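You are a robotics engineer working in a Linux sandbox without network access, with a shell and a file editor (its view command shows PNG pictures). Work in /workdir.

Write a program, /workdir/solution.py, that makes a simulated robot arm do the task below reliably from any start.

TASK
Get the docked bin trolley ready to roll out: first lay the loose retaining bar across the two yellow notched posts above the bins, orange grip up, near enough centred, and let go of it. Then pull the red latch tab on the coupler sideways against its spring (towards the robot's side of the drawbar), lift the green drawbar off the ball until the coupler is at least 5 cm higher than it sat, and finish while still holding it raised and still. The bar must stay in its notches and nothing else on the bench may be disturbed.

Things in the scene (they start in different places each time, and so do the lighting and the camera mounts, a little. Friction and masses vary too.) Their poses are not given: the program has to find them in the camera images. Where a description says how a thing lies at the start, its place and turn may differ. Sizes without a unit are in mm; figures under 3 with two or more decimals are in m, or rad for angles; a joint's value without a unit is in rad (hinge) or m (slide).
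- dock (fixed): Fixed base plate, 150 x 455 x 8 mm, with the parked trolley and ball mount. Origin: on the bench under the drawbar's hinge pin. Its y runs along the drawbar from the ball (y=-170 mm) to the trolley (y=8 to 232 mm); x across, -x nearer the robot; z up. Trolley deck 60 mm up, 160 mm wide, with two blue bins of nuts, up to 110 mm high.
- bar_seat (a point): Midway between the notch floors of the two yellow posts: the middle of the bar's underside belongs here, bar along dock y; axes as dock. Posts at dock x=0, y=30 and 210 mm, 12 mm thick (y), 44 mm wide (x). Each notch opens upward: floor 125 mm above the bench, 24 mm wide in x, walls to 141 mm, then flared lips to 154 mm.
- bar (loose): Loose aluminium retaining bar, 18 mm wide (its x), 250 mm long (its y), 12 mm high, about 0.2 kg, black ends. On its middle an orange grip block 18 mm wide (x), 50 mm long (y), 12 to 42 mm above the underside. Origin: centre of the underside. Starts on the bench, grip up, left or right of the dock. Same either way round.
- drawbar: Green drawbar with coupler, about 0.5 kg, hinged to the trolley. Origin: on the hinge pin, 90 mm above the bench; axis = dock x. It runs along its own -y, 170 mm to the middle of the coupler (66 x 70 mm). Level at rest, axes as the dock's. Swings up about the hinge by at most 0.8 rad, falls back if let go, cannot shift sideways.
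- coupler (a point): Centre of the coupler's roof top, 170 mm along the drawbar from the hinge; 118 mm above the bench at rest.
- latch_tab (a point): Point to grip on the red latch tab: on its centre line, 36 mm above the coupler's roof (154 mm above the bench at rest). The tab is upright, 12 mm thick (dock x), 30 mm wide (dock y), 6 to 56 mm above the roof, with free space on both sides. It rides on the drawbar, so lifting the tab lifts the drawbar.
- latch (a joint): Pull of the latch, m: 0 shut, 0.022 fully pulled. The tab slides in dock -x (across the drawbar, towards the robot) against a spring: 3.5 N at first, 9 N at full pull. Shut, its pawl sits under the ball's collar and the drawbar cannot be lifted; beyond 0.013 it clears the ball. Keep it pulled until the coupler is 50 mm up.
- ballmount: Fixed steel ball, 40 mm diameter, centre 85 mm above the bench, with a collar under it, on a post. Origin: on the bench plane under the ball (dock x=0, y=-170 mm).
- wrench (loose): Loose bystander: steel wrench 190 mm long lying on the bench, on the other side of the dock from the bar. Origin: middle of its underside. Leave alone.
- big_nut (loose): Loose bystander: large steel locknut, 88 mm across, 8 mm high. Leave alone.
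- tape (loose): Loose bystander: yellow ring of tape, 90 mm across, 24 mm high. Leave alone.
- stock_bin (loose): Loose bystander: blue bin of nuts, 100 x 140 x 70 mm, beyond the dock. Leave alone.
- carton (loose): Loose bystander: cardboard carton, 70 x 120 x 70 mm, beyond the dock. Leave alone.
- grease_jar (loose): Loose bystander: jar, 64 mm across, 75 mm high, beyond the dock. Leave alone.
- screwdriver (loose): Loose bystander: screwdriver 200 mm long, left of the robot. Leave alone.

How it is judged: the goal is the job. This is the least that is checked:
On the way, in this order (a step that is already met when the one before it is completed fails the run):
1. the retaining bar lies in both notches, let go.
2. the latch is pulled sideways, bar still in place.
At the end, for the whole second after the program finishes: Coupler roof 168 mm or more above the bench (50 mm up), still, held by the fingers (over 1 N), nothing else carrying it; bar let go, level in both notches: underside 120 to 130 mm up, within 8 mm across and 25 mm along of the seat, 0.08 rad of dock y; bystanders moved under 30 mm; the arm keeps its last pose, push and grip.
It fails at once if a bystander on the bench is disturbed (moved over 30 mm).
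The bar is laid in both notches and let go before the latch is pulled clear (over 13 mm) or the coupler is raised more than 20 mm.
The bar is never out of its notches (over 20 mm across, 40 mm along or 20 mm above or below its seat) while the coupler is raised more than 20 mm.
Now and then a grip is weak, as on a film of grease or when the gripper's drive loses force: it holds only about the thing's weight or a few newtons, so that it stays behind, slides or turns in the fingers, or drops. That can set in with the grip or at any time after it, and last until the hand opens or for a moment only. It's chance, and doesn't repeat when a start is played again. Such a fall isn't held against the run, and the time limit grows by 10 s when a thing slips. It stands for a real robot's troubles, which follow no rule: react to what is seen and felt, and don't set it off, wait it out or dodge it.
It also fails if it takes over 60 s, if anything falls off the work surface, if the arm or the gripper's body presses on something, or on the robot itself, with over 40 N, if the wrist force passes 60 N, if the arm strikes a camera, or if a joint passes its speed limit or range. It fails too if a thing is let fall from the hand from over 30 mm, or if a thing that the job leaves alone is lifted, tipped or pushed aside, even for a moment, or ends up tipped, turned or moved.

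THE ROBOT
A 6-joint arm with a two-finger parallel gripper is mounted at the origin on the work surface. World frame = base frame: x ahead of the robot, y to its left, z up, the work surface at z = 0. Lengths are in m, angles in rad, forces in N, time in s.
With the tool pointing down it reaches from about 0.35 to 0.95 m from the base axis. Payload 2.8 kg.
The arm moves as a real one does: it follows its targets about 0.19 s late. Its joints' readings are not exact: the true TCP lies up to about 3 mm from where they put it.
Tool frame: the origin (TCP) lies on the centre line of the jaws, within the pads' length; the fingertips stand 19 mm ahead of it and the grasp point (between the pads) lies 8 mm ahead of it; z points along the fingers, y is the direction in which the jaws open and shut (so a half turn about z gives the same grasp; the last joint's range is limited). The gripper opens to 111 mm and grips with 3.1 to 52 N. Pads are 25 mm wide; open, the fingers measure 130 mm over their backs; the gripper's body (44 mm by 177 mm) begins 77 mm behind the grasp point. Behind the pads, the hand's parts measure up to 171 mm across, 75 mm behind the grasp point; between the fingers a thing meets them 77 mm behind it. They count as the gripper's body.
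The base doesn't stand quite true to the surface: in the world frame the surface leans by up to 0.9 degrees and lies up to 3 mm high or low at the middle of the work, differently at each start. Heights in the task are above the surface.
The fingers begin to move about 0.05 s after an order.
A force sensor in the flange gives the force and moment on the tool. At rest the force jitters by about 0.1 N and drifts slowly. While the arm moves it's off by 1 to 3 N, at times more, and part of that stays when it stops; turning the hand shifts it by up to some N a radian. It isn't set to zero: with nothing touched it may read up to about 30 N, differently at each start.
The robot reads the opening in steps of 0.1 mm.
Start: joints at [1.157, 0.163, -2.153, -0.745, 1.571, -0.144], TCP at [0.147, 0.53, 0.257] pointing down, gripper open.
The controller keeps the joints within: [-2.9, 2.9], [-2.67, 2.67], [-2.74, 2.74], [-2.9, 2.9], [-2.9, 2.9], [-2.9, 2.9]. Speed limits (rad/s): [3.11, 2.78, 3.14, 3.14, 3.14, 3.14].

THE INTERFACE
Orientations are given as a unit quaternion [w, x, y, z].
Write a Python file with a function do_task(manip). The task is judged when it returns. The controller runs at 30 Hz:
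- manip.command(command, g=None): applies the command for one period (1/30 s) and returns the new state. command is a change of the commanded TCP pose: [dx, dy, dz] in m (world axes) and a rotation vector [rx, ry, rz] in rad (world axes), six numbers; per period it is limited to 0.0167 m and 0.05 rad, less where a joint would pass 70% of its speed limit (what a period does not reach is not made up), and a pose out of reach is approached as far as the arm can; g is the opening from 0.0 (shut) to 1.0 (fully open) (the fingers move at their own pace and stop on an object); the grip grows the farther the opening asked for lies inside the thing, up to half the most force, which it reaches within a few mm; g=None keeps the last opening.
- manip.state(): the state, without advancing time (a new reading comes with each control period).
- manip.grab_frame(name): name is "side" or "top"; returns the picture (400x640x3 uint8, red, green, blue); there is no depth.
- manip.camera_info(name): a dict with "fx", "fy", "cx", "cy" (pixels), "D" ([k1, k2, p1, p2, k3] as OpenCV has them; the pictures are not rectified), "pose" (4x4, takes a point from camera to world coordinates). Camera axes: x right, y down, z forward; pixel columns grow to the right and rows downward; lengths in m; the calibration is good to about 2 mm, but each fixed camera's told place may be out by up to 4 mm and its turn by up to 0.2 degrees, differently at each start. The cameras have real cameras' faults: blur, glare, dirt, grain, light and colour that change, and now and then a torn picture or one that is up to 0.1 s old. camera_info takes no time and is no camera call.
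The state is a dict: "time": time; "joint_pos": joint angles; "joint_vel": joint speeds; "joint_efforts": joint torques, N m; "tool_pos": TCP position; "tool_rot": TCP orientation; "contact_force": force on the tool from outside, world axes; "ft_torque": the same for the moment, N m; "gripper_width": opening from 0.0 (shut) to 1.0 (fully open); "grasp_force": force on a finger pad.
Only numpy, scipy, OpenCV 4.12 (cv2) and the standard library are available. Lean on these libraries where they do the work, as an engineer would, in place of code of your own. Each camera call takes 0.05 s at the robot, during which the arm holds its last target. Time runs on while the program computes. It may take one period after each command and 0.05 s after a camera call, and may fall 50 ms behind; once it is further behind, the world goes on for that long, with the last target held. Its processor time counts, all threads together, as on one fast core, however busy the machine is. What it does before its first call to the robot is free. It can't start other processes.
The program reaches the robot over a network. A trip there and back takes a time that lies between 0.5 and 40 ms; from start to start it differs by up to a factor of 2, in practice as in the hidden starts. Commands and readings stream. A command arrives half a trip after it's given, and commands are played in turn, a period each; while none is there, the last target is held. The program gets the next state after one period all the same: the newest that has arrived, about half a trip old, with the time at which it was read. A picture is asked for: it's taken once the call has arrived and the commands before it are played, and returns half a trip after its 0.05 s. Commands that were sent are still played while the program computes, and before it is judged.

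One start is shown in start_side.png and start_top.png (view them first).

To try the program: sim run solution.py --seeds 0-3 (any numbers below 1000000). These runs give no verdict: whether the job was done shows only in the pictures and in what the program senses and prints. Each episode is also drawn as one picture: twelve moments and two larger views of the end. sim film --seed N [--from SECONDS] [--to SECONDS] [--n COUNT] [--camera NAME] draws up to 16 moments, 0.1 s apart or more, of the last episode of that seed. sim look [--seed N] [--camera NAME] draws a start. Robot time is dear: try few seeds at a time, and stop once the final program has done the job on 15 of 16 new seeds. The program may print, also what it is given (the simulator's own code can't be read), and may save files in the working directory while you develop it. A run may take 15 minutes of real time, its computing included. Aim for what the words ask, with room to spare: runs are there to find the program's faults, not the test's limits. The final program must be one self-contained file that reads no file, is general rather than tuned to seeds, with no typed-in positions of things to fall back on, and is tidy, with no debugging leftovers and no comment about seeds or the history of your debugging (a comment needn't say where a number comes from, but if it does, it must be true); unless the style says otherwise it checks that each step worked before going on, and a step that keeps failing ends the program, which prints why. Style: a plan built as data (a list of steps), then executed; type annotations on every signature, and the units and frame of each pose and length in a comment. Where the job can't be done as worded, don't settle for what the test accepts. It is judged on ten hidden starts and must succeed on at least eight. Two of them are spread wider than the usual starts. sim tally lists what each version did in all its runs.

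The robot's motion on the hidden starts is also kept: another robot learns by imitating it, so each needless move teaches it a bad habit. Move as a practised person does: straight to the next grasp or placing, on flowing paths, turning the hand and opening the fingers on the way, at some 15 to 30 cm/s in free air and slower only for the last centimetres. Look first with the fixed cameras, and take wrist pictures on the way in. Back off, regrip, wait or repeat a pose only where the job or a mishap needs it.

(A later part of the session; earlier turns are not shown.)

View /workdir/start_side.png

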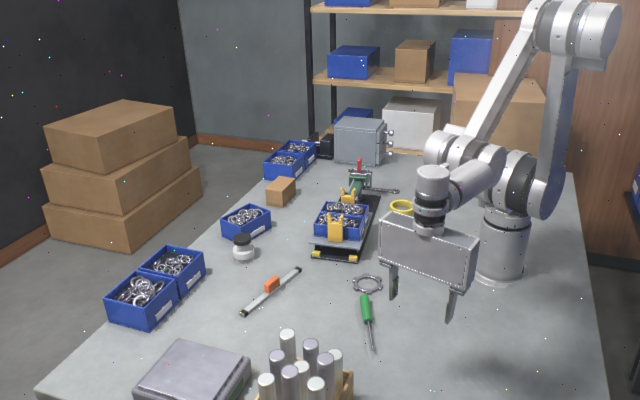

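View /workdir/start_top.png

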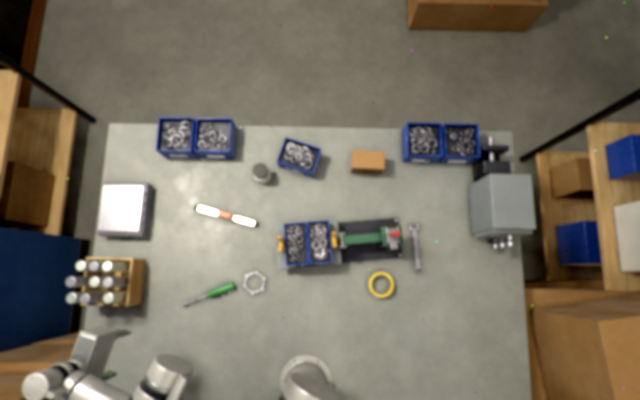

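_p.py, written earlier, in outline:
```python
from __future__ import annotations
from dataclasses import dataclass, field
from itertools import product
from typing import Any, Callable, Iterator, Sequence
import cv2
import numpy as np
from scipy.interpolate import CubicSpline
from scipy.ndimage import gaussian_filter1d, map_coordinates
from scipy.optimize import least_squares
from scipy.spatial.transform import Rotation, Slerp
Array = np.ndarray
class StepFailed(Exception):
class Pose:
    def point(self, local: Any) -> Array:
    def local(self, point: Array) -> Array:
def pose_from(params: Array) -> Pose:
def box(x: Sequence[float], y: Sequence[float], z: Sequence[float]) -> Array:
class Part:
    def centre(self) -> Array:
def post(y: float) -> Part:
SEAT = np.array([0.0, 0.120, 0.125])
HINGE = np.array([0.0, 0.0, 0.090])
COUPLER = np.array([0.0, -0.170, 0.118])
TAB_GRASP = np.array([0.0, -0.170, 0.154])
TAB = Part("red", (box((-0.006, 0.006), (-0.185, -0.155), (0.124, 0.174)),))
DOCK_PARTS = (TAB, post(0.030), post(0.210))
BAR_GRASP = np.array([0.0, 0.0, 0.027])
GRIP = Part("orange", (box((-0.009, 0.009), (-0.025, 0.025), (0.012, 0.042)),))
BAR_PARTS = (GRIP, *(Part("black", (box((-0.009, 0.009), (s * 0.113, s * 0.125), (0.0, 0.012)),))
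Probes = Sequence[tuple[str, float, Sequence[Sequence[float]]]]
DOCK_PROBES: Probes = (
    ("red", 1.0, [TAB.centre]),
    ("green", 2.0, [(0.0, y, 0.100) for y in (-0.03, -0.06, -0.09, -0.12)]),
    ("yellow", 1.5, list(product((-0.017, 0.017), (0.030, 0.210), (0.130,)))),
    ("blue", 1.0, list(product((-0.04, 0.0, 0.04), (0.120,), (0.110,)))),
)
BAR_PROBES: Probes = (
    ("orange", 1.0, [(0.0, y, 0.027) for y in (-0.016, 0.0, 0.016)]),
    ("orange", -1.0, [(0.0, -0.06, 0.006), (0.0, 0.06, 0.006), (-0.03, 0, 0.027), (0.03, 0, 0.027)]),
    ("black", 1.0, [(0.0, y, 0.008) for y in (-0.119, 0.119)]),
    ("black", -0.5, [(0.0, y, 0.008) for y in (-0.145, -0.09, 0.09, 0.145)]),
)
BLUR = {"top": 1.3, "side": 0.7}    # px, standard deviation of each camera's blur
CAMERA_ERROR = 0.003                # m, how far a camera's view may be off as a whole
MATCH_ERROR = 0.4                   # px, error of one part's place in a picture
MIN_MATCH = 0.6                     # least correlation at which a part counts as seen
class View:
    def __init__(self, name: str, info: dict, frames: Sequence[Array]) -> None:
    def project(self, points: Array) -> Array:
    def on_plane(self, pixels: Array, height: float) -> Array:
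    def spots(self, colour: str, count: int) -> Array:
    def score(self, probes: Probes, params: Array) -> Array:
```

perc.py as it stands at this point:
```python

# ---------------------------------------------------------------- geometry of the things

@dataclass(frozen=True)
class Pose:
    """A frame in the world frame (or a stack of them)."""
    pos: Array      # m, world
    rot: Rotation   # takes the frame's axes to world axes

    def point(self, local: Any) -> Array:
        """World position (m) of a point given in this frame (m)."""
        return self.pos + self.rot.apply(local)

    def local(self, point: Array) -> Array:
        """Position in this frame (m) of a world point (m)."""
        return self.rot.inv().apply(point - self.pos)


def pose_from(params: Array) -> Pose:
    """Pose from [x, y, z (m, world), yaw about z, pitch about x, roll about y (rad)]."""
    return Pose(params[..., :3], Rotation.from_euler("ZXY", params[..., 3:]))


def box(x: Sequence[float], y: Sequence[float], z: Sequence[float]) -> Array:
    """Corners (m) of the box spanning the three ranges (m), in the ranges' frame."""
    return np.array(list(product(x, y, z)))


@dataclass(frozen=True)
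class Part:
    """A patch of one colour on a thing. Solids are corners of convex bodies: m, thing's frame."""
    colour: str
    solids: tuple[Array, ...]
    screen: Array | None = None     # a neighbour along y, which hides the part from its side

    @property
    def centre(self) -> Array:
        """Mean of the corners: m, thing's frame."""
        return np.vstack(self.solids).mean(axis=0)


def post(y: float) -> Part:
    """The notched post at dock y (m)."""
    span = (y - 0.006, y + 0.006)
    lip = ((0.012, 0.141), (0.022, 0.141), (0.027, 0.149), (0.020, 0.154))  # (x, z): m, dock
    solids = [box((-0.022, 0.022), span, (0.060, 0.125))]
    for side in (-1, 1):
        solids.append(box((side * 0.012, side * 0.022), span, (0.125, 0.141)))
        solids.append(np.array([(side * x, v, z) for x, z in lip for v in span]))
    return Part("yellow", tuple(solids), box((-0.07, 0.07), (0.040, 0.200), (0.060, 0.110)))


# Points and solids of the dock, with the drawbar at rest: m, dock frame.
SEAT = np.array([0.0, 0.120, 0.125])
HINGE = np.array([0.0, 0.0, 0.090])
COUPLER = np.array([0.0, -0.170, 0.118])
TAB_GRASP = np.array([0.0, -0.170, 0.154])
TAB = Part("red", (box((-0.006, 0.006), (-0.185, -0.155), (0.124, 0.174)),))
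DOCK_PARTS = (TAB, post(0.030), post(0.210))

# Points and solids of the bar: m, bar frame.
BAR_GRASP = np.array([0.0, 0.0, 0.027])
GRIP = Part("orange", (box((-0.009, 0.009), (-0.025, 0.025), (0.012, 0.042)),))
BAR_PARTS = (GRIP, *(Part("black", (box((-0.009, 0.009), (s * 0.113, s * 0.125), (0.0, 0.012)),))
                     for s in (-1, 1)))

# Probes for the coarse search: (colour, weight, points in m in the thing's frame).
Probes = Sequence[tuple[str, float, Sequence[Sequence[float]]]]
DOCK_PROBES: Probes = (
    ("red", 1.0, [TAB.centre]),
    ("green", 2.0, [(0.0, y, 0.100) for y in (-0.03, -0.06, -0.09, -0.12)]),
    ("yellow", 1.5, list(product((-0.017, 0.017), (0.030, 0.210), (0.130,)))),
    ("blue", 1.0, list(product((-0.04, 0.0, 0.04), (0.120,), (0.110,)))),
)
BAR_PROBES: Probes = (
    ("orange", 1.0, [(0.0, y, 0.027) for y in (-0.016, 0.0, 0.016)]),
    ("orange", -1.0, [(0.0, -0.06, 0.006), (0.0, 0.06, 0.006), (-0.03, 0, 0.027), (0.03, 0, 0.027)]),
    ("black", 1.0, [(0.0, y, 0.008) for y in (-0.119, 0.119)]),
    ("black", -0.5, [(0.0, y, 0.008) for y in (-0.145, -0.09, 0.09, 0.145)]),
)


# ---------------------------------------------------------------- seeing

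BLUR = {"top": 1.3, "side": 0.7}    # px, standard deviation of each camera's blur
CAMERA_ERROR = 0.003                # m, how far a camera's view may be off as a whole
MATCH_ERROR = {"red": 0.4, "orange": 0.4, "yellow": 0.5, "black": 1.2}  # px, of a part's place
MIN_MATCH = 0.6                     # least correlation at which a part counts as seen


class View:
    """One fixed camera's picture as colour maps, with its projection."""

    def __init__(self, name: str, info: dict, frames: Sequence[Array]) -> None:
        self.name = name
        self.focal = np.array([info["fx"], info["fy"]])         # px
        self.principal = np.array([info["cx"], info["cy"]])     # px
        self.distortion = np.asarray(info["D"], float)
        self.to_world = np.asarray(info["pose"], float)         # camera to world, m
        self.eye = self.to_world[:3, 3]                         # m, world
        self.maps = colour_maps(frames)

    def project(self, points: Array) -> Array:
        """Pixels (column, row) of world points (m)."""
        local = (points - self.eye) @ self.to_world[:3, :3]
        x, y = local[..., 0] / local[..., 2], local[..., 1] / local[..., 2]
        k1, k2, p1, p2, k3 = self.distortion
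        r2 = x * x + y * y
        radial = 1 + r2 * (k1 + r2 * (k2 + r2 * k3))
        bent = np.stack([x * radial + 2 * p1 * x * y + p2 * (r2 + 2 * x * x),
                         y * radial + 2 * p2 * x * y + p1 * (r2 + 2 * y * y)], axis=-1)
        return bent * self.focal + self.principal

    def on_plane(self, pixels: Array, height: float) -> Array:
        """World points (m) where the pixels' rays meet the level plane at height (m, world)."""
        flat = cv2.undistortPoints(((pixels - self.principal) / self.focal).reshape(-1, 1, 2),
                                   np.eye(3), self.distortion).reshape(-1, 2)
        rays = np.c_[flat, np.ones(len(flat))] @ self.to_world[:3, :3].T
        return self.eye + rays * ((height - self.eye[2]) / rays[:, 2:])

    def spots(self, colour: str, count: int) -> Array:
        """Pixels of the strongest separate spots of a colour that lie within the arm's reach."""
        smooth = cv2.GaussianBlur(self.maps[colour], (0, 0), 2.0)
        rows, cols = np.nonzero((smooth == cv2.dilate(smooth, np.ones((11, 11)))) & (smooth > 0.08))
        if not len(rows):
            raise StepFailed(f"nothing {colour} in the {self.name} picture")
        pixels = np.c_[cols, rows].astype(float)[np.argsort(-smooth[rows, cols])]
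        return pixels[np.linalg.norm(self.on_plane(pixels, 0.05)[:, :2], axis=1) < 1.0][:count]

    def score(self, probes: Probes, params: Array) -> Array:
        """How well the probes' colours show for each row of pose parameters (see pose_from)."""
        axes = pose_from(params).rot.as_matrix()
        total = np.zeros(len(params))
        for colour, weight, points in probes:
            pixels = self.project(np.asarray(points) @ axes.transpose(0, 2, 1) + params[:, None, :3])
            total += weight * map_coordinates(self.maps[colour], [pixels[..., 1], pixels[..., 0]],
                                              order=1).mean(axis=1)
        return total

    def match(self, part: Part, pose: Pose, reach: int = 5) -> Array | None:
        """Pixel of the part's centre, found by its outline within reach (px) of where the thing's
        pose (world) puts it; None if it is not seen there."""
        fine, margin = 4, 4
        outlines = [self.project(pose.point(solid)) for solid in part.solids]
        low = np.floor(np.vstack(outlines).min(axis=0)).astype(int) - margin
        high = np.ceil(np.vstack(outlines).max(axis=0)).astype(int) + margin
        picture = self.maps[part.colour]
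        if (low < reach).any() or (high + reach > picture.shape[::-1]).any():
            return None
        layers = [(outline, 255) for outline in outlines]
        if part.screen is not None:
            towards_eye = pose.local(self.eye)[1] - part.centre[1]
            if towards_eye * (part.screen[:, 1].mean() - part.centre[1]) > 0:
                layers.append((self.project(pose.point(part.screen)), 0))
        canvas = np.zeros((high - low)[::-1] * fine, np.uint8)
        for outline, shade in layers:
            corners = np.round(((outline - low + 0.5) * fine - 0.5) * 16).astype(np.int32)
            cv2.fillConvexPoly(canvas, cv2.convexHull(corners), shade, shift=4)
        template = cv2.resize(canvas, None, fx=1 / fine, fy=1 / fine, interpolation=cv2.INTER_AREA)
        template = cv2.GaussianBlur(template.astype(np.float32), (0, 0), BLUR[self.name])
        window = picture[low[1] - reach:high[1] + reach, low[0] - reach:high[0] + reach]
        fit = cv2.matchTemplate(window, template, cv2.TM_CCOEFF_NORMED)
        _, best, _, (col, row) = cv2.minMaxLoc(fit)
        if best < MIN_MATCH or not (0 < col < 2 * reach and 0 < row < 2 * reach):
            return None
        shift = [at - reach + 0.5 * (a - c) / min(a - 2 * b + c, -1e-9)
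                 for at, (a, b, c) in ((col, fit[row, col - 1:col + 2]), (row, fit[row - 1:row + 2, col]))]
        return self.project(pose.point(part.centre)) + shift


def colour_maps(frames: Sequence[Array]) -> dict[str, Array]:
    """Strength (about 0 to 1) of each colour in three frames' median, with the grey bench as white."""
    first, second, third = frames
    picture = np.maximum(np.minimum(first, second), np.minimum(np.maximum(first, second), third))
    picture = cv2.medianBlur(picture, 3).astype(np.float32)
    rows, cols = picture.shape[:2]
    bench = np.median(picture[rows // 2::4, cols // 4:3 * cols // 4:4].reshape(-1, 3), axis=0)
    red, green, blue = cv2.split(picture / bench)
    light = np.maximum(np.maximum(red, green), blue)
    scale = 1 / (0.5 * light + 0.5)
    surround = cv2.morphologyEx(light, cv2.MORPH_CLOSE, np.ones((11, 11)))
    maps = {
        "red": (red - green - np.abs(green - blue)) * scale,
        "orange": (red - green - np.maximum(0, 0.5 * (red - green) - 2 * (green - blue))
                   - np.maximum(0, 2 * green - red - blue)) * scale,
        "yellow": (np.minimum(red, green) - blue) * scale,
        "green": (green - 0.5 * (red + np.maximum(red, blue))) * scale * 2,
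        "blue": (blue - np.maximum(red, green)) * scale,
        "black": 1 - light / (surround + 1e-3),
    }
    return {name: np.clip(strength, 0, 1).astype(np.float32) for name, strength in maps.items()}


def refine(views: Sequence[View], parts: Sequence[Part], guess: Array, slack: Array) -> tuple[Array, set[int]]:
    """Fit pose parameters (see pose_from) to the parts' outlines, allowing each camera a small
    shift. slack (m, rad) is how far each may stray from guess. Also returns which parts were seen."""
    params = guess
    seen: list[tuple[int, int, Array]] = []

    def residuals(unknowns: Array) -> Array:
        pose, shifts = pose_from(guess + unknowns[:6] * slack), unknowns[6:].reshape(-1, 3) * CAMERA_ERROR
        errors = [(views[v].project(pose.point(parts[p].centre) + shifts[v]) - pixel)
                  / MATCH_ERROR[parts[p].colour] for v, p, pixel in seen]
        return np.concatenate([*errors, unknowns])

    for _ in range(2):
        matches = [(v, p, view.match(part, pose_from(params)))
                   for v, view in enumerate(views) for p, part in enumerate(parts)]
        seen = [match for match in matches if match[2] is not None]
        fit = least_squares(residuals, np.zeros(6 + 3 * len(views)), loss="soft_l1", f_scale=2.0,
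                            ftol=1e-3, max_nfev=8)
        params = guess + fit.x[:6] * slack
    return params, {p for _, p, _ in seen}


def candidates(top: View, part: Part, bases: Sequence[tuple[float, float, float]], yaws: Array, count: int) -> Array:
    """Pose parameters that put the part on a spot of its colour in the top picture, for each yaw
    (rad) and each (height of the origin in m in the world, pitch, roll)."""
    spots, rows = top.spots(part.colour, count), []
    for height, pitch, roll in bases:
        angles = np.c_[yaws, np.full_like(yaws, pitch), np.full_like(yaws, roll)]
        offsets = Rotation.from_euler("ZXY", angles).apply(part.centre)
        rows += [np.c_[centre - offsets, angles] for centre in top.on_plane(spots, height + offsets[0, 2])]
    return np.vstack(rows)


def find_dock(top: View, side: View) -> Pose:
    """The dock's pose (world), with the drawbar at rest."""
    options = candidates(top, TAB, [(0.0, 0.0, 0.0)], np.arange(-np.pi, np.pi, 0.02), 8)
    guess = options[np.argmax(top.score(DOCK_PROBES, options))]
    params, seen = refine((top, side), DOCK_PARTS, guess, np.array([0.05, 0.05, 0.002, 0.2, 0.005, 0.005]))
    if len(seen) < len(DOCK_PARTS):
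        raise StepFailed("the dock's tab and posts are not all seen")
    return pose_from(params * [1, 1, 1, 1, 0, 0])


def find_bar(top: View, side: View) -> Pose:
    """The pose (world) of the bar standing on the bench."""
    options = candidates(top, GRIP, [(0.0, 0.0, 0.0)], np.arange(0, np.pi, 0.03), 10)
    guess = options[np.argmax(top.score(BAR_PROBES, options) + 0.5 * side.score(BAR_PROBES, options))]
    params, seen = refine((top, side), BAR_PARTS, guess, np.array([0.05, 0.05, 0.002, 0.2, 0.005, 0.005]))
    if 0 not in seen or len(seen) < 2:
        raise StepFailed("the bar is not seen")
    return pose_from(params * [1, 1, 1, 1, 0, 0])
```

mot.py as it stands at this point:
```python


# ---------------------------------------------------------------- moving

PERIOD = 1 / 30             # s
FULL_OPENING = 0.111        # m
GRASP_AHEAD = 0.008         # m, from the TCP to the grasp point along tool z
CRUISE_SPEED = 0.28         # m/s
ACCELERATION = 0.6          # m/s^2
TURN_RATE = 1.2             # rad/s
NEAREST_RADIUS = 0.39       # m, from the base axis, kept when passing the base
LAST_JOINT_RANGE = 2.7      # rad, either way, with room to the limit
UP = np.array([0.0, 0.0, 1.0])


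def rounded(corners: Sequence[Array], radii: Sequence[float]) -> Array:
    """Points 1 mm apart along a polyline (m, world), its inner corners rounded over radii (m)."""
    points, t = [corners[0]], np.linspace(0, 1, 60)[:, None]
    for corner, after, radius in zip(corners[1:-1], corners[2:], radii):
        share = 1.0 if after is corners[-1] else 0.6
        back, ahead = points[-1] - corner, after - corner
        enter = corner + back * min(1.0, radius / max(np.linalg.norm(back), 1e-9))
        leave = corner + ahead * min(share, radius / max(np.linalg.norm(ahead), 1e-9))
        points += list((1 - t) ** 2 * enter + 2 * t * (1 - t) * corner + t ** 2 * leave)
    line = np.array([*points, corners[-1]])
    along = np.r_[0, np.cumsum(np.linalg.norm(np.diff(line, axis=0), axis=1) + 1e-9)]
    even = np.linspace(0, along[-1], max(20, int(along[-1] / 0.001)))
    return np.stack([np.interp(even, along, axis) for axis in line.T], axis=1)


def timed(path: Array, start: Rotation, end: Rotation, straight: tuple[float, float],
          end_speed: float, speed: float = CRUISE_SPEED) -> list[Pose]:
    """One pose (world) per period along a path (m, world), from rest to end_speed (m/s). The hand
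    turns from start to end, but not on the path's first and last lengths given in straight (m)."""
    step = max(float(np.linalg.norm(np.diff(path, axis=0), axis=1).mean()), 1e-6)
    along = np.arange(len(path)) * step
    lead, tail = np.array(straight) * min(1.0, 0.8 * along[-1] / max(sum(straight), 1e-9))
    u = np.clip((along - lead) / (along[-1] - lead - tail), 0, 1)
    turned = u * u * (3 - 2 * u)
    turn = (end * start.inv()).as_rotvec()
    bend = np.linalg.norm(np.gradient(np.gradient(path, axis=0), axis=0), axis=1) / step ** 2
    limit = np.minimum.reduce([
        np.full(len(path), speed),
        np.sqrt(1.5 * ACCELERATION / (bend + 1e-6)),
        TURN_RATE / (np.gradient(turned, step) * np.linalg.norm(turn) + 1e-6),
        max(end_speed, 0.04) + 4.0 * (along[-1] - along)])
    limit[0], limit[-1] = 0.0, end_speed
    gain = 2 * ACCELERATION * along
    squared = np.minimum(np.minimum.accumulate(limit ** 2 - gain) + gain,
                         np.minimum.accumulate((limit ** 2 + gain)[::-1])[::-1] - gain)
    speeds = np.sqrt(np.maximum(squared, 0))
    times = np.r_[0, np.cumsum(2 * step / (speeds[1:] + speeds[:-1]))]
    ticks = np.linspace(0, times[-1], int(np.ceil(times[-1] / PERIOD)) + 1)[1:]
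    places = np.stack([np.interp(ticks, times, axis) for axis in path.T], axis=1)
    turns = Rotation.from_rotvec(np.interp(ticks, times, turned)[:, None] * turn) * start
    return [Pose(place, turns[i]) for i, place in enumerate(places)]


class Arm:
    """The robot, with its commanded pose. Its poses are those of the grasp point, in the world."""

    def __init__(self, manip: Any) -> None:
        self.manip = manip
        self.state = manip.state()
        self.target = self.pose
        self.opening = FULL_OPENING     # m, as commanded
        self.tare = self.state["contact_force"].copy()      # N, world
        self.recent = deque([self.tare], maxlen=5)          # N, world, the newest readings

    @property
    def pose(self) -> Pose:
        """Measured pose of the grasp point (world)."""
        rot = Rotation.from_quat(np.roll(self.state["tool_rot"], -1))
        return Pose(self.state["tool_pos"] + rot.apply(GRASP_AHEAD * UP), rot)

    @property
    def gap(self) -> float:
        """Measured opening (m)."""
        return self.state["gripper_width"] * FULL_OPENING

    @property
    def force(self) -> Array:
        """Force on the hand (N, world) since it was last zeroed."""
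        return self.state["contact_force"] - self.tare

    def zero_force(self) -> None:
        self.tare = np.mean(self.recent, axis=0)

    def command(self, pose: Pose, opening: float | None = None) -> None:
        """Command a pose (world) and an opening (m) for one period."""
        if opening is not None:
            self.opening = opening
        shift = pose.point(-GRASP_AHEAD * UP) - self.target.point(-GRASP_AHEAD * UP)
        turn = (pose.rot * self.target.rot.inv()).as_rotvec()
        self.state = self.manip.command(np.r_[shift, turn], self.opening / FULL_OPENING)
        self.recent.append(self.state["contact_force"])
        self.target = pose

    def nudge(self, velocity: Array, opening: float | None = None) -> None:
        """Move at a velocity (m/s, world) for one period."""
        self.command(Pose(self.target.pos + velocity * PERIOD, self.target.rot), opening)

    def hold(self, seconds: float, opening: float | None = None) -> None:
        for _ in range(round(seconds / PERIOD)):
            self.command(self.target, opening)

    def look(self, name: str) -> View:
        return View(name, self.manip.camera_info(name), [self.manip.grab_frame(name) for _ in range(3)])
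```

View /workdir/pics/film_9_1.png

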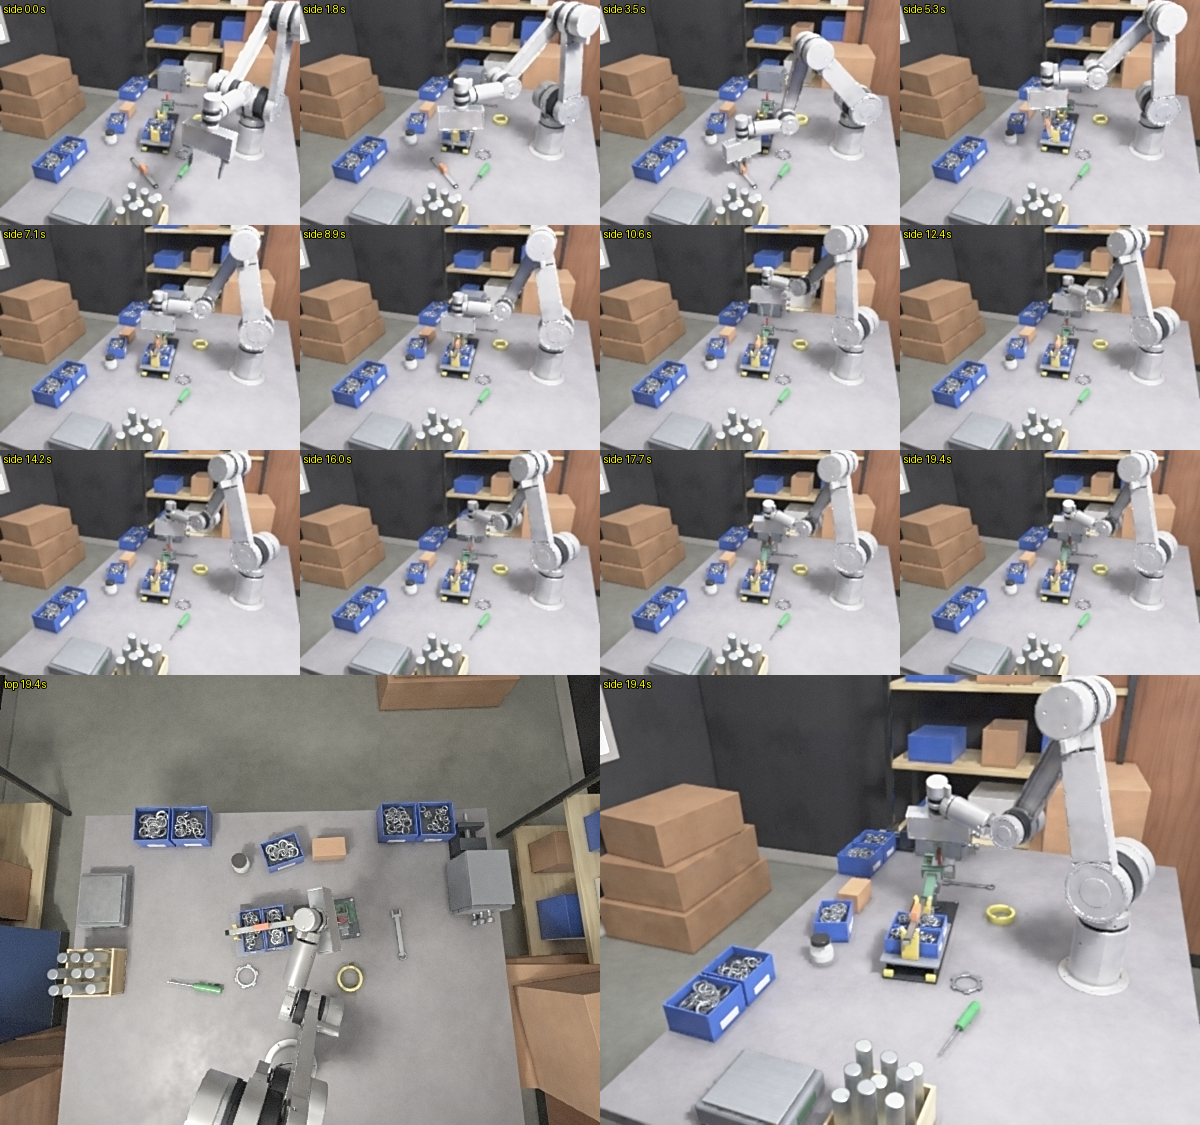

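```bash
cd /workdir; python3 - <<'E'
import pickle
open('_p.py','w').write(open('head.py').read()+open('perc.py').read())
from _p import *
s0,L,F,I=pickle.load(open('logs/8269.pkl','rb'))
top=View('top',I['top'],[f[2] for f in F[:3]]);s1=View('side',I['side'],[f[2] for f in F[3:6]]);d=find_dock(top,s1)
o=[]
for fr,ang in((F[3:6],0),(F[6:9],.42)):
    im=np.median([f[2] for f in fr],0).astype(np.uint8)
    c=np.array([305,120]);cr=cv2.resize(im[120:240,305:395],None,fx=7,fy=7,interpolation=cv2.INTER_CUBIC);o.append(cr.copy())
    P=Pose(d.point(HINGE),d.rot*Rotation.from_rotvec([-ang,0,0]))
    for so in (box((-.033,.033),(-.205,-.135),(-.025,.028)),box((-.016,.016),(-.135,-.01),(-.011,.011)),TAB.solids[0]-HINGE-[.022*(ang>0),0,0]):
        cv2.polylines(cr,[cv2.convexHull(np.round(((s1.project(P.point(so))-c+.5)*7-.5)*16).astype(np.int32))],True,(0,255,255),1,cv2.LINE_AA,4)
    o.append(cr)
g=View('side',I['side'],[f[2] for f in F[6:9]]).maps['green'][120:240,305:395]
o[0]=np.dstack([cv2.resize(g*255,None,fx=7,fy=7).astype(np.uint8)]*3)
cv2.imwrite('Z.png',np.hstack(o)[...,::-1])
E
```

View /workdir/Z.png

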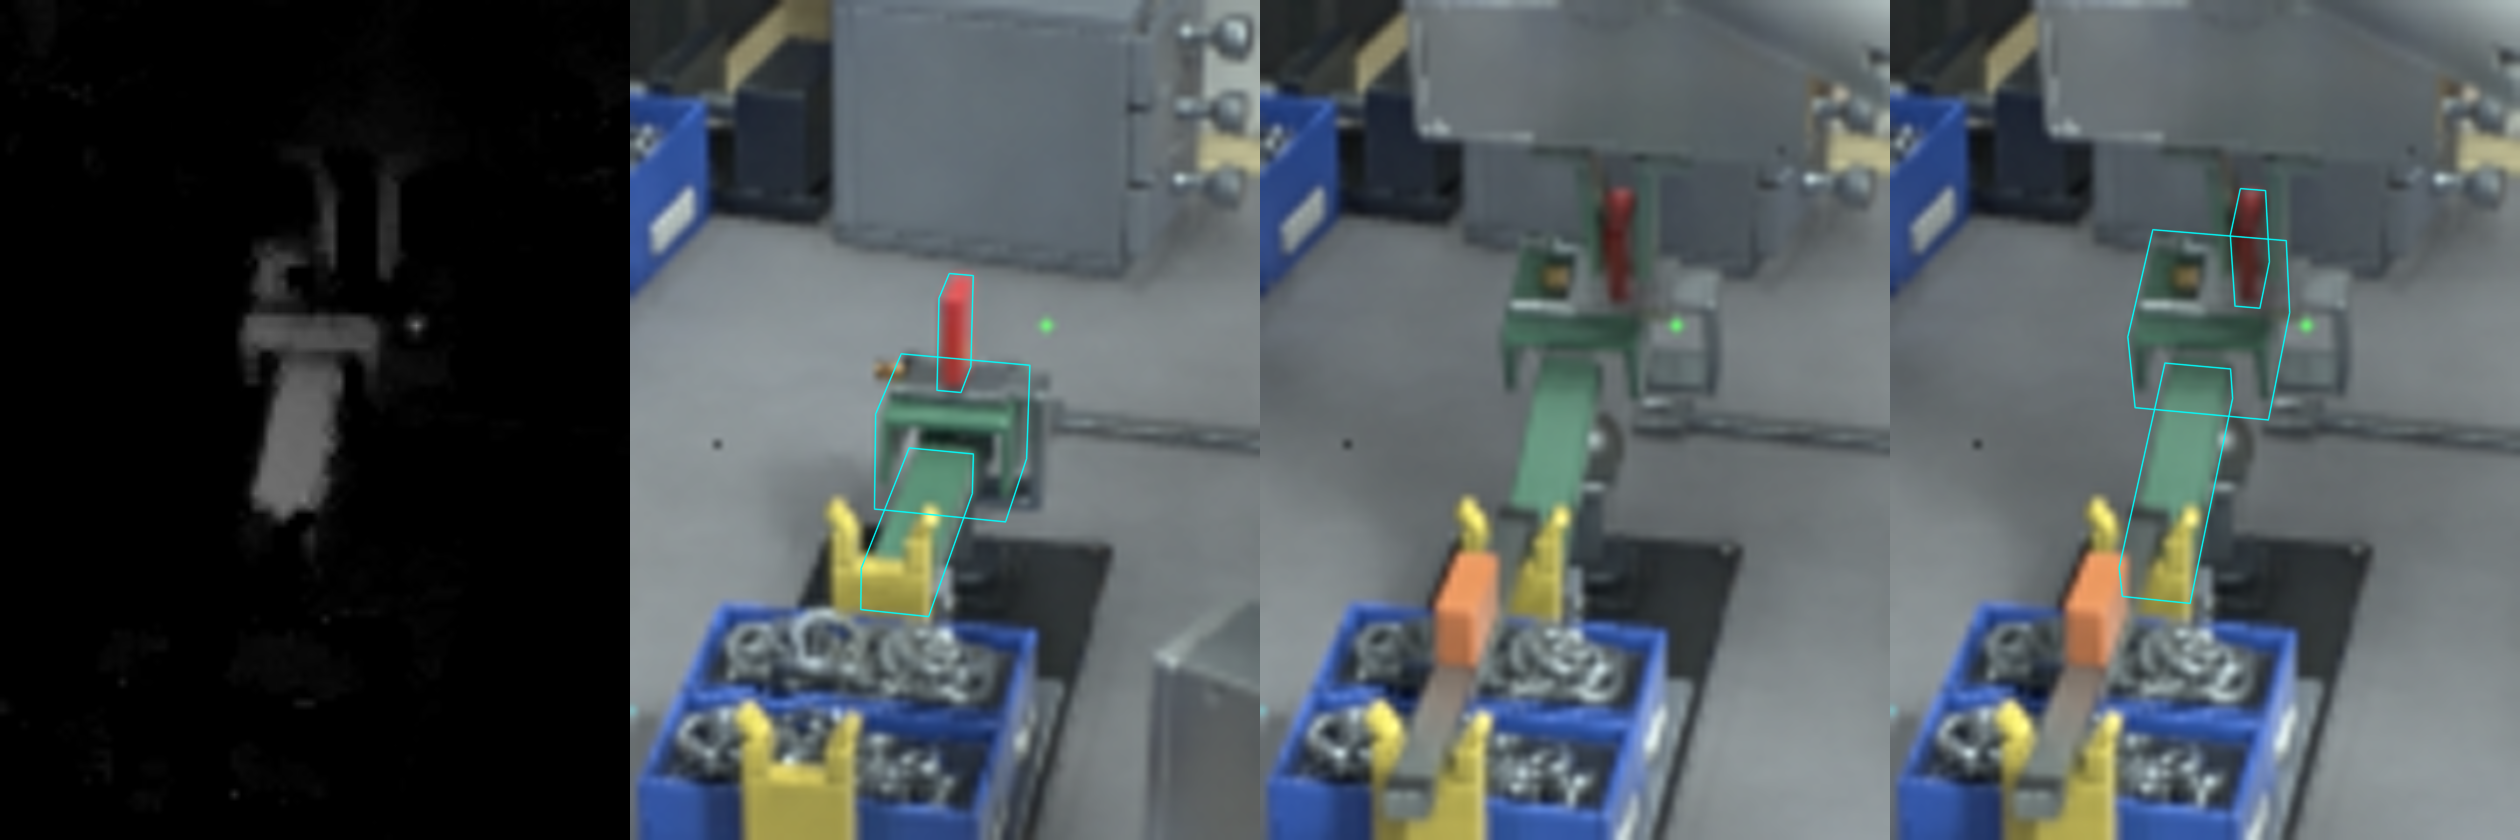

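```bash
cd /workdir; python3 - <<'E'
s=open('perc.py').read()
s=s.replace('''info: dict, frames: Sequence[Array]) -> None:
        self.name = name''','''info: dict, frames: Sequence[Array]) -> None:
        self.name = name''')
s=s.replace('''# Points and solids of the bar''','''

def drawbar_pose(dock: Pose, angle: Any, pull: Any) -> Pose:
    """The frame (world) that carries the tab's dock coordinates along when the drawbar is raised
    by angle (rad) and the latch is pulled by pull (m)."""
    swing = Rotation.from_rotvec(np.multiply.outer(angle, -ACROSS))
    return Pose(dock.point(HINGE - swing.apply(HINGE) - np.multiply.outer(pull, ACROSS)), dock.rot * swing)


# Points and solids of the bar''')
s=s.replace('''@dataclass(frozen=True)
class Pose''','''ACROSS, ALONG, UP = np.eye(3)     # unit x, y and z of any frame


@dataclass(frozen=True)
class Pose''')
s=s.replace('''BAR_PROBES: Probes''','''TAB_PROBES: Probes = (("red", 1.0, [(0.0, -0.160, z) for z in (0.130, 0.140, 0.150, 0.160, 0.170)]),)
BAR_PROBES: Probes''')
s=s.replace('''    def score(self, probes: Probes, params: Array) -> Array:
        """How well the probes' colours show for each row of pose parameters (see pose_from)."""
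        axes = pose_from(params).rot.as_matrix()
        total = np.zeros(len(params))
        for colour, weight, points in probes:
            pixels = self.project(np.asarray(points) @ axes.transpose(0, 2, 1) + params[:, None, :3])''','''    def score(self, probes: Probes, poses: Pose) -> Array:
        """How well the probes' colours show for each of a stack of poses (world)."""
        axes = poses.rot.as_matrix().transpose(0, 2, 1)
        total = np.zeros(len(axes))
        for colour, weight, points in probes:
            pixels = self.project(np.asarray(points) @ axes + poses.pos[:, None])''')
s=s.replace("DOCK_PROBES, options)","DOCK_PROBES, pose_from(options))")
s=s[:s.index("def find_bar(")]+'''def find_bar(top: View, side: View, fallen: bool) -> Pose:
    """The bar's pose (world): upright on the bench or, if it has fallen, however it came to rest."""
    bases, slack = [(0.0, 0.0, 0.0)], np.array([0.05, 0.05, 0.002, 0.2, 0.005, 0.005])
    if fallen:
        bases = list(product(np.arange(0, 0.15, 0.01), np.arange(-0.6, 0.61, 0.1), (0.0, -1.57, 1.57)))
        slack = np.array([0.05, 0.05, 0.01, 0.2, 0.1, 0.3])
    options = candidates(top, GRIP, bases, np.arange(0, np.pi, 0.04), 8)
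    poses = pose_from(options)
    guess = options[np.argmax(top.score(BAR_PROBES, poses) + 0.5 * side.score(BAR_PROBES, poses))]
    params, seen = refine((top, side), BAR_PARTS, guess, slack)
    if 0 not in seen or len(seen) < 2:
        raise StepFailed("the bar is not seen")
    return pose_from(params if fallen else params * [1, 1, 1, 1, 0, 0])


def find_tab(side: View, dock: Pose) -> tuple[float, float]:
    """The drawbar's angle (rad) and the latch's pull (m), from where the tab shows."""
    angles, pulls = (grid.ravel() for grid in np.meshgrid(np.arange(0, 0.7, 0.005), np.arange(0, 0.0221, 0.001)))
    poses = drawbar_pose(dock, angles, pulls)
    best = np.argmax(side.score(TAB_PROBES, poses))
    pixel = side.match(TAB, drawbar_pose(dock, angles[best], pulls[best]))
    if pixel is None:
        raise StepFailed("the tab is not seen")
    best = np.argmin(np.linalg.norm(side.project(poses.point(TAB.centre)) - pixel, axis=1))
    return float(angles[best]), float(pulls[best])
'''
open('perc.py','w').write(s)
s=open('mot.py').read()
s=s.replace("UP = np.array([0.0, 0.0, 1.0])\n","""FORCE_LIMIT = 25.0          # N, at which a free move stops
YIELD_RATE = 0.0004         # m/s per N, at which the hand gives way to a force
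DOWNWARD = Rotation.from_matrix([[0, 1, 0], [1, 0, 0], [0, 0, -1]])     # jaws along x, fingers along -z
HALF_TURN = Rotation.from_rotvec(np.pi * UP)
""")
s=s.replace('''    def look(self''','''    def follow(self, poses: Sequence[Pose], opening: float | None = None,
               check: Callable[[], None] | None = None) -> None:
        """Play poses (world) in free air with an opening (m), running check after each period."""
        self.zero_force()
        for pose in poses:
            self.command(pose, opening)
            if np.linalg.norm(self.force) > FORCE_LIMIT:
                self.back_off()
                raise StepFailed("the hand ran into something")
            if check is not None:
                check()

    def back_off(self) -> None:
        """Take the target back to where the hand is, and 5 mm further along the force on it."""
        goal = self.pose.pos + 0.005 * self.force / np.linalg.norm(self.force)
        while (way := np.linalg.norm(goal - self.target.pos)) > 1e-6:
            self.nudge((goal - self.target.pos) * min(1.0, 0.016 / way) / PERIOD)

    def last_joint(self, route: Sequence[Pose]) -> Array:
        """Estimate of the last joint's angle (rad) at each pose (world) of a route from here."""
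        poses = [self.target, *route]
        bearings = np.unwrap([np.arctan2(p.pos[1], p.pos[0]) for p in poses])
        turns = [(b.rot * a.rot.inv()).as_rotvec()[2] for a, b in zip(poses, poses[1:])]
        return self.state["joint_pos"][5] + bearings[1:] - bearings[0] - np.cumsum(turns)

    def least_turning(self, route: Sequence[Pose]) -> list[Pose]:
        """The route (world), each pose as given or half turned about the fingers, whichever way
        turns the hand least and keeps the last joint in range."""
        def cost(option: Sequence[Pose]) -> float:
            turning = sum((b.rot * a.rot.inv()).magnitude() for a, b in zip([self.target, *option], option))
            return turning + 100 * max(0.0, np.abs(self.last_joint(option)).max() - LAST_JOINT_RANGE)

        return list(min(product(*[(p, Pose(p.pos, p.rot * HALF_TURN)) for p in route]), key=cost))

    def look(self''')
s=s.replace('''class Arm:''','''def beyond(force: Array, slack: Any) -> Array:
    """The part of each component of a force (N) that exceeds slack (N)."""
    return force - np.clip(force, -np.asarray(slack), slack)


class Arm:''')
open('mot.py','w').write(s)
E
cat > job.py <<'E'


# ---------------------------------------------------------------- the job

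BAR_WIDTH = 0.018       # m
TAB_THICKNESS = 0.012   # m
OPENING = 0.050         # m, of the fingers on the way to and from a grasp
FIRM_GRIP = 12.0        # N, least pad force of a sound grip
TRAVEL_HEIGHT = 0.230   # m, world z of the grasp point when crossing the dock, the bar clear of the tab
TAB_LEAD = 0.003        # m, dock -x: the tab is gripped off centre, on the side where it can give
PULL = 0.0185           # m, of the latch: well clear of the ball and short of the stop
LIFT_ANGLE = 0.45       # rad, of the drawbar: the coupler 71 mm up
LEAST_LIFT = 0.058      # m, that the coupler must be seen to have risen
TRIES = 4               # failures of one step that end the program


@dataclass
class Job:
    """What is known as the plan runs. Poses are in the world frame."""
    arm: Arm
    dock: Pose = field(init=False)
    bar: Pose = field(init=False)
    pixel_shifts: dict[str, Array] = field(default_factory=dict)    # px, seen minus modelled dock
    seat: Pose = field(init=False)      # of the hand with the bar in its notches
    angle: float = 0.0                  # rad, of the drawbar
    pull: float = 0.0                   # m, of the latch

    def look(self, name: str) -> View:
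        """A new view, aligned with the dock as first seen."""
        view = self.arm.look(name)
        view.principal += self.pixel_shifts[name]
        return view


def at_height(point: Array, height: float) -> Array:
    """The point (m, world) moved vertically to height (m, world)."""
    return np.r_[point[:2], height]


def check_grip(arm: Arm, width: float, thing: str) -> None:
    """Fail unless the fingers are shut on something of this width (m)."""
    if abs(arm.gap - width) > 0.004:
        raise StepFailed(f"the {thing} is not in the fingers (opening {arm.gap * 1000:.0f} mm)")


def close_on(arm: Arm, width: float, thing: str) -> Array:
    """Shut the fingers on a thing of this width (m). Returns, for each period, the opening (m)
    and the force (N, world)."""
    arm.zero_force()
    record, firm = [], 0
    for _ in range(round(1.0 / PERIOD)):
        arm.nudge(YIELD_RATE * beyond(arm.force, 10.0), 0.0)
        record.append([arm.gap, *arm.force])
        firm = firm + 1 if arm.state["grasp_force"] > FIRM_GRIP else 0
        if firm == 3:
            break
    check_grip(arm, width, thing)
    if not firm:
        raise StepFailed(f"the grip on the {thing} is weak")
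    return np.array(record)


def let_go(arm: Arm) -> None:
    """Open the fingers, until they are clear of what they held."""
    for _ in range(round(1.0 / PERIOD)):
        arm.hold(PERIOD, OPENING)
        if arm.gap > 0.030:
            return
    raise StepFailed("the fingers do not open")


def survey(job: Job) -> None:
    """Find the dock and the bar with the fixed cameras."""
    top, side = job.arm.look("top"), job.arm.look("side")
    job.dock = find_dock(top, side)
    job.bar = find_bar(top, side, fallen=False)
    for view in (top, side):
        shifts = [pixel - view.project(job.dock.point(part.centre))
                  for part in DOCK_PARTS if (pixel := view.match(part, job.dock)) is not None]
        job.pixel_shifts[view.name] = np.mean(shifts, axis=0) if shifts else np.zeros(2)
    print('DBG dock',job.dock.pos.round(3),job.dock.rot.as_rotvec()[2].round(2),'bar',job.bar.pos.round(3),job.bar.rot.as_rotvec()[2].round(2))


def grasp_bar(job: Job) -> None:
    """Swing over to the bar and take it by its grip."""
    arm, square = job.arm, job.dock.rot * DOWNWARD
    grasp, job.seat, _ = arm.least_turning([Pose(job.bar.point(BAR_GRASP), job.bar.rot * DOWNWARD),
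                                            Pose(job.dock.point(SEAT + BAR_GRASP), square),
                                            Pose(job.dock.point(TAB_GRASP), square)])
    start, above = arm.target.pos, at_height(grasp.pos, TRAVEL_HEIGHT)
    corners, radii = [start, above, grasp.pos], [0.13]
    line = np.linspace(start, above, 50)
    nearest = line[np.argmin(np.linalg.norm(line[:, :2], axis=1))]
    radius = np.linalg.norm(nearest[:2])
    if radius < min(NEAREST_RADIUS, np.linalg.norm(above[:2]) - 0.02):
        corners.insert(1, at_height(nearest * (NEAREST_RADIUS + 0.02) / radius, nearest[2]))
        radii.insert(0, 0.3)
    arm.follow(timed(rounded(corners, radii), arm.target.rot, grasp.rot, (0.0, 0.09), 0.0), OPENING)
    arm.hold(0.1)
    close_on(arm, BAR_WIDTH, "bar")


def carry_bar(job: Job) -> None:
    """Lift the bar and bring it to just above the notches' lips."""
    arm, start = job.arm, job.arm.target
    corners = [start.pos, at_height(start.pos, TRAVEL_HEIGHT), at_height(job.seat.pos, TRAVEL_HEIGHT),
               job.seat.pos + 0.033 * UP]
    arm.follow(timed(rounded(corners, [0.10, 0.04]), start.rot, job.seat.rot, (0.11, 0.05), 0.04),
               check=lambda: check_grip(arm, BAR_WIDTH, "bar"))


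def seat_bar(job: Job) -> None:
    """Lower the bar, letting the lips guide it, until the notches carry it; then let go."""
    arm, across = job.arm, job.dock.rot.apply(ACROSS)
    arm.zero_force()
    pressed = 0.0       # s
    for _ in range(round(5.0 / PERIOD)):
        check_grip(arm, BAR_WIDTH, "bar")
        support, height = arm.force[2], arm.pose.pos[2] - job.seat.pos[2]
        pressed = pressed + PERIOD if support > 4.5 else 0.0
        if pressed > (0.05 if height < 0.009 else 0.8):
            print('DBG seat',(job.dock.rot.inv().apply(arm.pose.pos-job.seat.pos)*1e3).round(1),arm.force.round(1))
            let_go(arm)
            return
        if height < -0.015:
            break
        speed = np.clip(3.0 * (arm.target.pos[2] - job.seat.pos[2]), 0.014, 0.04)
        arm.nudge(2 * YIELD_RATE * beyond(arm.force @ across, 2.5) * across
                  - speed * np.clip((7.0 - support) / 5.0, -1.0, 1.0) * UP)
    raise StepFailed("the bar does not come to rest in the notches")


def reach_tab(job: Job) -> None:
    """Bring the open fingers down around the tab."""
    arm, drawbar = job.arm, drawbar_pose(job.dock, job.angle, job.pull + TAB_LEAD)
    grasp, = arm.least_turning([Pose(drawbar.point(TAB_GRASP), drawbar.rot * DOWNWARD)])
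    start, above = arm.target.pos, drawbar.point(TAB_GRASP + 0.055 * UP)
    corners = [start, at_height(start, max(start[2], above[2])), above, grasp.pos]
    if np.linalg.norm(grasp.pos - start) < 0.03:
        corners = [start, grasp.pos]
    arm.follow(timed(rounded(corners, [0.04, 0.04]), arm.target.rot, grasp.rot, (0.03, 0.04), 0.0), OPENING)


def confirm_bar(job: Job) -> None:
    """See that the bar lies in the notches, while the hand settles at the tab."""
    side, seated = job.look("side"), Pose(job.dock.point(SEAT), job.dock.rot)
    pixel = side.match(GRIP, seated)
    print('DBG bar px',None if pixel is None else (pixel - side.project(seated.point(GRIP.centre))).round(1))
    if pixel is None or (np.abs(pixel - side.project(seated.point(GRIP.centre))) > (2.5, 3.5)).any():
        raise StepFailed("the bar is not seen in its notches")


def grip_tab(job: Job) -> None:
    """Shut the fingers on the tab. The far finger meets it first and draws it along: the opening
    at which the spring is first felt tells by how much."""
    record = close_on(job.arm, TAB_THICKNESS, "tab")
    gaps, spring = record[:, 0], record[:, 1:] @ job.dock.rot.apply(ACROSS)
    free = np.flatnonzero(spring < 2.0)
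    if len(free) and free[-1] < len(gaps) - 1:
        job.pull += max(0.0, gaps[free[-1]:free[-1] + 2].mean() - gaps[-1]) / 2
    print('DBG pull0',round(job.pull*1e3,1),(gaps*1e3).round(1)[-8:],spring.round(1)[-8:])


def work_drawbar(job: Job, angle: float, pull: float, seconds: float) -> None:
    """Take the held tab smoothly to a drawbar angle (rad) and a latch pull (m), giving way to
    forces beyond those of the spring and the weight."""
    arm = job.arm
    first_angle, first_pull = job.angle, job.pull
    frame = drawbar_pose(job.dock, first_angle, first_pull)
    held, turned = frame.local(arm.target.pos), frame.rot.inv() * arm.target.rot
    for u in np.linspace(0, 1, round(seconds / PERIOD) + 1)[1:]:
        share = u * u * (3 - 2 * u)
        job.angle = first_angle + share * (angle - first_angle)
        job.pull = first_pull + share * (pull - first_pull)
        frame = drawbar_pose(job.dock, job.angle, job.pull)
        force = frame.rot.inv().apply(arm.force)
        held = held + YIELD_RATE * PERIOD * beyond(force - (6.0, 0.0, -2.0), (6.0, 3.0, 4.0))
        arm.command(Pose(frame.point(held), frame.rot * turned))
        check_grip(arm, TAB_THICKNESS, "tab")
        if np.linalg.norm(force) > 42.0:
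            arm.back_off()
            raise StepFailed("the drawbar is jammed")


def pull_latch(job: Job) -> None:
    """Draw the tab towards the robot until the pawl is clear of the ball."""
    arm = job.arm
    start, first_pull = arm.pose.pos, job.pull
    work_drawbar(job, job.angle, PULL, 0.8)
    for _ in range(6):
        drawn = first_pull + (start - arm.pose.pos) @ job.dock.rot.apply(ACROSS)
        if drawn > 0.0155:
            print('DBG drawn',drawn.round(4),_,arm.force.round(1))
            return
        work_drawbar(job, job.angle, PULL + max(0,job.pull-PULL)+0.0005, 0.1)
    raise StepFailed("the latch does not come clear")


def lift_drawbar(job: Job) -> None:
    """Swing the drawbar up about its hinge, the latch kept pulled, and come to rest."""
    work_drawbar(job, LIFT_ANGLE, PULL, 1.2)
    work_drawbar(job, LIFT_ANGLE, PULL, 0.25)


def confirm_lift(job: Job) -> None:
    """See that the coupler is up, and feel that the tab is still firmly held."""
    angle, _ = find_tab(job.look("side"), job.dock)
    lift = drawbar_pose(job.dock, angle, 0.0).point(COUPLER)[2] - job.dock.point(COUPLER)[2]
    job.arm.hold(PERIOD)
    print('DBG lift',round(lift*1e3),_,job.arm.force.round(1),job.arm.state['grasp_force'],job.arm.gap)
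    check_grip(job.arm, TAB_THICKNESS, "tab")
    if lift < LEAST_LIFT:
        raise StepFailed(f"the coupler is only {lift * 1000:.0f} mm up")
    if job.arm.state["grasp_force"] < FIRM_GRIP:
        raise StepFailed("the grip on the tab is weak")


def look_again(job: Job) -> str:
    return "survey"


def recover_bar(job: Job) -> str:
    arm = job.arm
    let_go(arm)
    start = arm.target.pos
    aside = np.array([0.15, 0.5, 0.27])
    arm.follow(timed(rounded([start, at_height(start, 0.27), aside], [0.05]), arm.target.rot, arm.target.rot, (0, 0), 0.0))
    arm.hold(.2)
    job.bar = find_bar(job.look("top"), job.look("side"), fallen=False)
    return "grasp bar"


def recover_tab(job: Job) -> str:
    arm = job.arm
    if arm.gap > 0.008:
        work_drawbar(job, 0.0, PULL, 1.2)
        work_drawbar(job, 0.0, 0.002, 0.6)
    let_go(arm)
    job.angle, job.pull = find_tab(job.look("side"), job.dock)
    print('DBG tab',job.angle,job.pull)
    return "reach tab"


@dataclass(frozen=True)
class Step:
    """One step of the plan. If action fails, recovery puts things right and names the step to go on from."""
    name: str
    action: Callable[[Job], None]
    recovery: Callable[[Job], str]


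PLAN = [
    Step("survey", survey, look_again),
    Step("grasp bar", grasp_bar, recover_bar),
    Step("carry bar", carry_bar, recover_bar),
    Step("seat bar", seat_bar, recover_bar),
    Step("reach tab", reach_tab, recover_tab),
    Step("confirm bar", confirm_bar, recover_bar),
    Step("grip tab", grip_tab, recover_tab),
    Step("pull latch", pull_latch, recover_tab),
    Step("lift drawbar", lift_drawbar, recover_tab),
    Step("confirm lift", confirm_lift, recover_tab),
]


def do_task(manip: Any) -> None:
    """Execute the plan."""
    job, names = Job(Arm(manip)), [step.name for step in PLAN]
    failures = dict.fromkeys(names, 0)
    index = 0
    while index < len(PLAN):
        step = PLAN[index]
        manip.tag = step.name.replace(' ','_') #DBG
        try:
            step.action(job)
            index += 1
        except StepFailed as failure:
            failures[step.name] += 1
            print(f"{job.arm.state['time']:.1f} s, {step.name}: {failure}")
            if failures[step.name] == TRIES:
                print(f"Stopped: '{step.name}' failed {TRIES} times.")
                return
            try:
                manip.tag = 'recover' #DBG
                index = names.index(step.recovery(job))
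            except StepFailed as reason:
                print(f"Stopped: no recovery from '{step.name}': {reason}.")
                return
    print("Done: the bar is in its notches and the drawbar is held raised.")
E
cat head.py perc.py mot.py job.py log.py > dev.py; sim run dev.py --seeds 0-3
```

```text
seed 0: ran (38.51 s, 0.44 s of it while the program computed)
  peaks (forces smoothed over 0.04 s; joint_speed as a share of its limit): {'wrist_N': 22.92, 'joint_speed': 0.36}
  printed:
    DBG dock [0.457 0.032 0.   ] -0.08 bar [ 0.368 -0.319 -0.001] 2.25
    DBG seat [-0.1  0.7  8.6] [-3.4  0.1  6.4]
    DBG bar px [-1.4 -0.4]
    DBG pull0 0.0 [29.7 25.6 21.5 17.4 13.3 11.9 11.9 11.9] [-0.4 -0.2 -0.5 -0.7 -0.5 -1.2 -3.5 -4.8]
    DBG drawn 0.0171 1 [ 7.2 -4.2 -1. ]
    DBG lift 53 0.013000000000000001 [ 8.7 -6.9 -2.1] 26.022547781467438 0.011938302090843548
    15.1 s, confirm lift: the coupler is only 53 mm up
    DBG tab 0.0 0.0
    DBG bar px [-1.4 -0.4]
    DBG pull0 1.7 [29.7 25.6 21.5 17.4 13.3 11.9 11.9 11.9] [-0.  -0.   0.2  0.1  4.2  3.8  3.8  3.6]
    19.6 s, pull latch: the latch does not come clear
    DBG tab 0.0 0.0
    DBG bar px [-1.4 -0.4]
    DBG pull0 0.3 [29.7 25.6 21.5 17.4 13.3 11.9 11.9 11.9] [-0.2 -0.1  0.2 -0.   0.   3.1  3.4  3.5]
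    DBG drawn 0.016 2 [ 8.8 -3.7 -5.9]
    DBG lift 54 0.01 [ 8.4 -6.3 -4.9] 25.9995174407959 0.011938302090843548
    25.4 s, confirm lift: the coupler is only 54 mm up
    DBG tab 0.0 0.0
    DBG bar px [-1.4 -0.4]
    DBG pull0 1.7 [29.7 25.6 21.5 17.4 13.3 11.9 11.9 11.9] [-0.3 -0.1 -0.3 -0.2  2.2  3.3  3.5  3.6]
    DBG drawn 0.0157 4 [ 8.  -4.3 -6.2]
    DBG lift 54 0.008 [ 8.3 -6.3 -5.5] 26.018584370613098 0.011938302090843548
    31.3 s, confirm lift: the coupler is only 54 mm up
    DBG tab 0.0 0.0
    DBG bar px [-1.4 -0.4]
    DBG pull0 0.3 [29.7 25.6 21.5 17.4 13.3 11.9 11.9 11.9] [ 0.1  0.4  0.  -0.2 -0.1  3.4  3.6  3.8]
    DBG drawn 0.016 3 [ 7.8 -4.3 -5.8]
    DBG lift 55 0.01 [ 8.3 -5.9 -5.1] 26.011024117469788 0.011938302090843548
    37.1 s, confirm lift: the coupler is only 55 mm up
    Stopped: 'confirm lift' failed 4 times.
    log 4871 t 37.125
seed 1: ran (15.22 s, 1.57 s of it while the program computed)
  peaks (forces smoothed over 0.04 s; joint_speed as a share of its limit): {'wrist_N': 30.72, 'joint_speed': 0.52}
  printed:
    DBG dock [ 0.49  -0.029  0.001] 0.14 bar [0.457 0.366 0.001] 0.88
    DBG seat [1.2 0.3 1.2] [-3.1  0.2 13.7]
    DBG bar px [-0.7  0.3]
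    DBG pull0 3.3 [28.7 24.6 20.5 16.4 12.3 11.9 11.9 11.9] [0.2 0.2 0.2 4.7 5.  4.  3.9 3.9]
    DBG drawn 0.0171 1 [ 8.7 -2.4  0.9]
    DBG lift 73 0.018000000000000002 [ 8.8  2.5 -7.5] 25.999142825603485 0.011938302090843548
    Done: the bar is in its notches and the drawbar is held raised.
    log 8269 t 13.9167
seed 2: stopped at 7.06 s: the force at the wrist passed 60 N (7.06 s, 0.33 s of it while the program computed)
  peaks (forces smoothed over 0.04 s; joint_speed as a share of its limit): {'wrist_N': 60.6, 'joint_speed': 0.22}
  printed:
    DBG dock [ 0.461 -0.115 -0.001] -0.21 bar [ 0.533  0.367 -0.   ] 2.88
seed 3: stopped at 7.03 s: the force at the wrist passed 60 N (7.03 s, 0.24 s of it while the program computed)
  peaks (forces smoothed over 0.04 s; joint_speed as a share of its limit): {'wrist_N': 60.08, 'joint_speed': 0.25}
  printed:
    DBG dock [ 0.609 -0.094  0.   ] 0.16 bar [0.569 0.321 0.   ] 3.02
seed 0 drawn, picture: /workdir/pics/film_13_0.png
seed 1 drawn, picture: /workdir/pics/film_13_1.png
seed 2 drawn, picture: /workdir/pics/film_13_2.png
seed 3 drawn, picture: /workdir/pics/film_13_3.png
4 run
```

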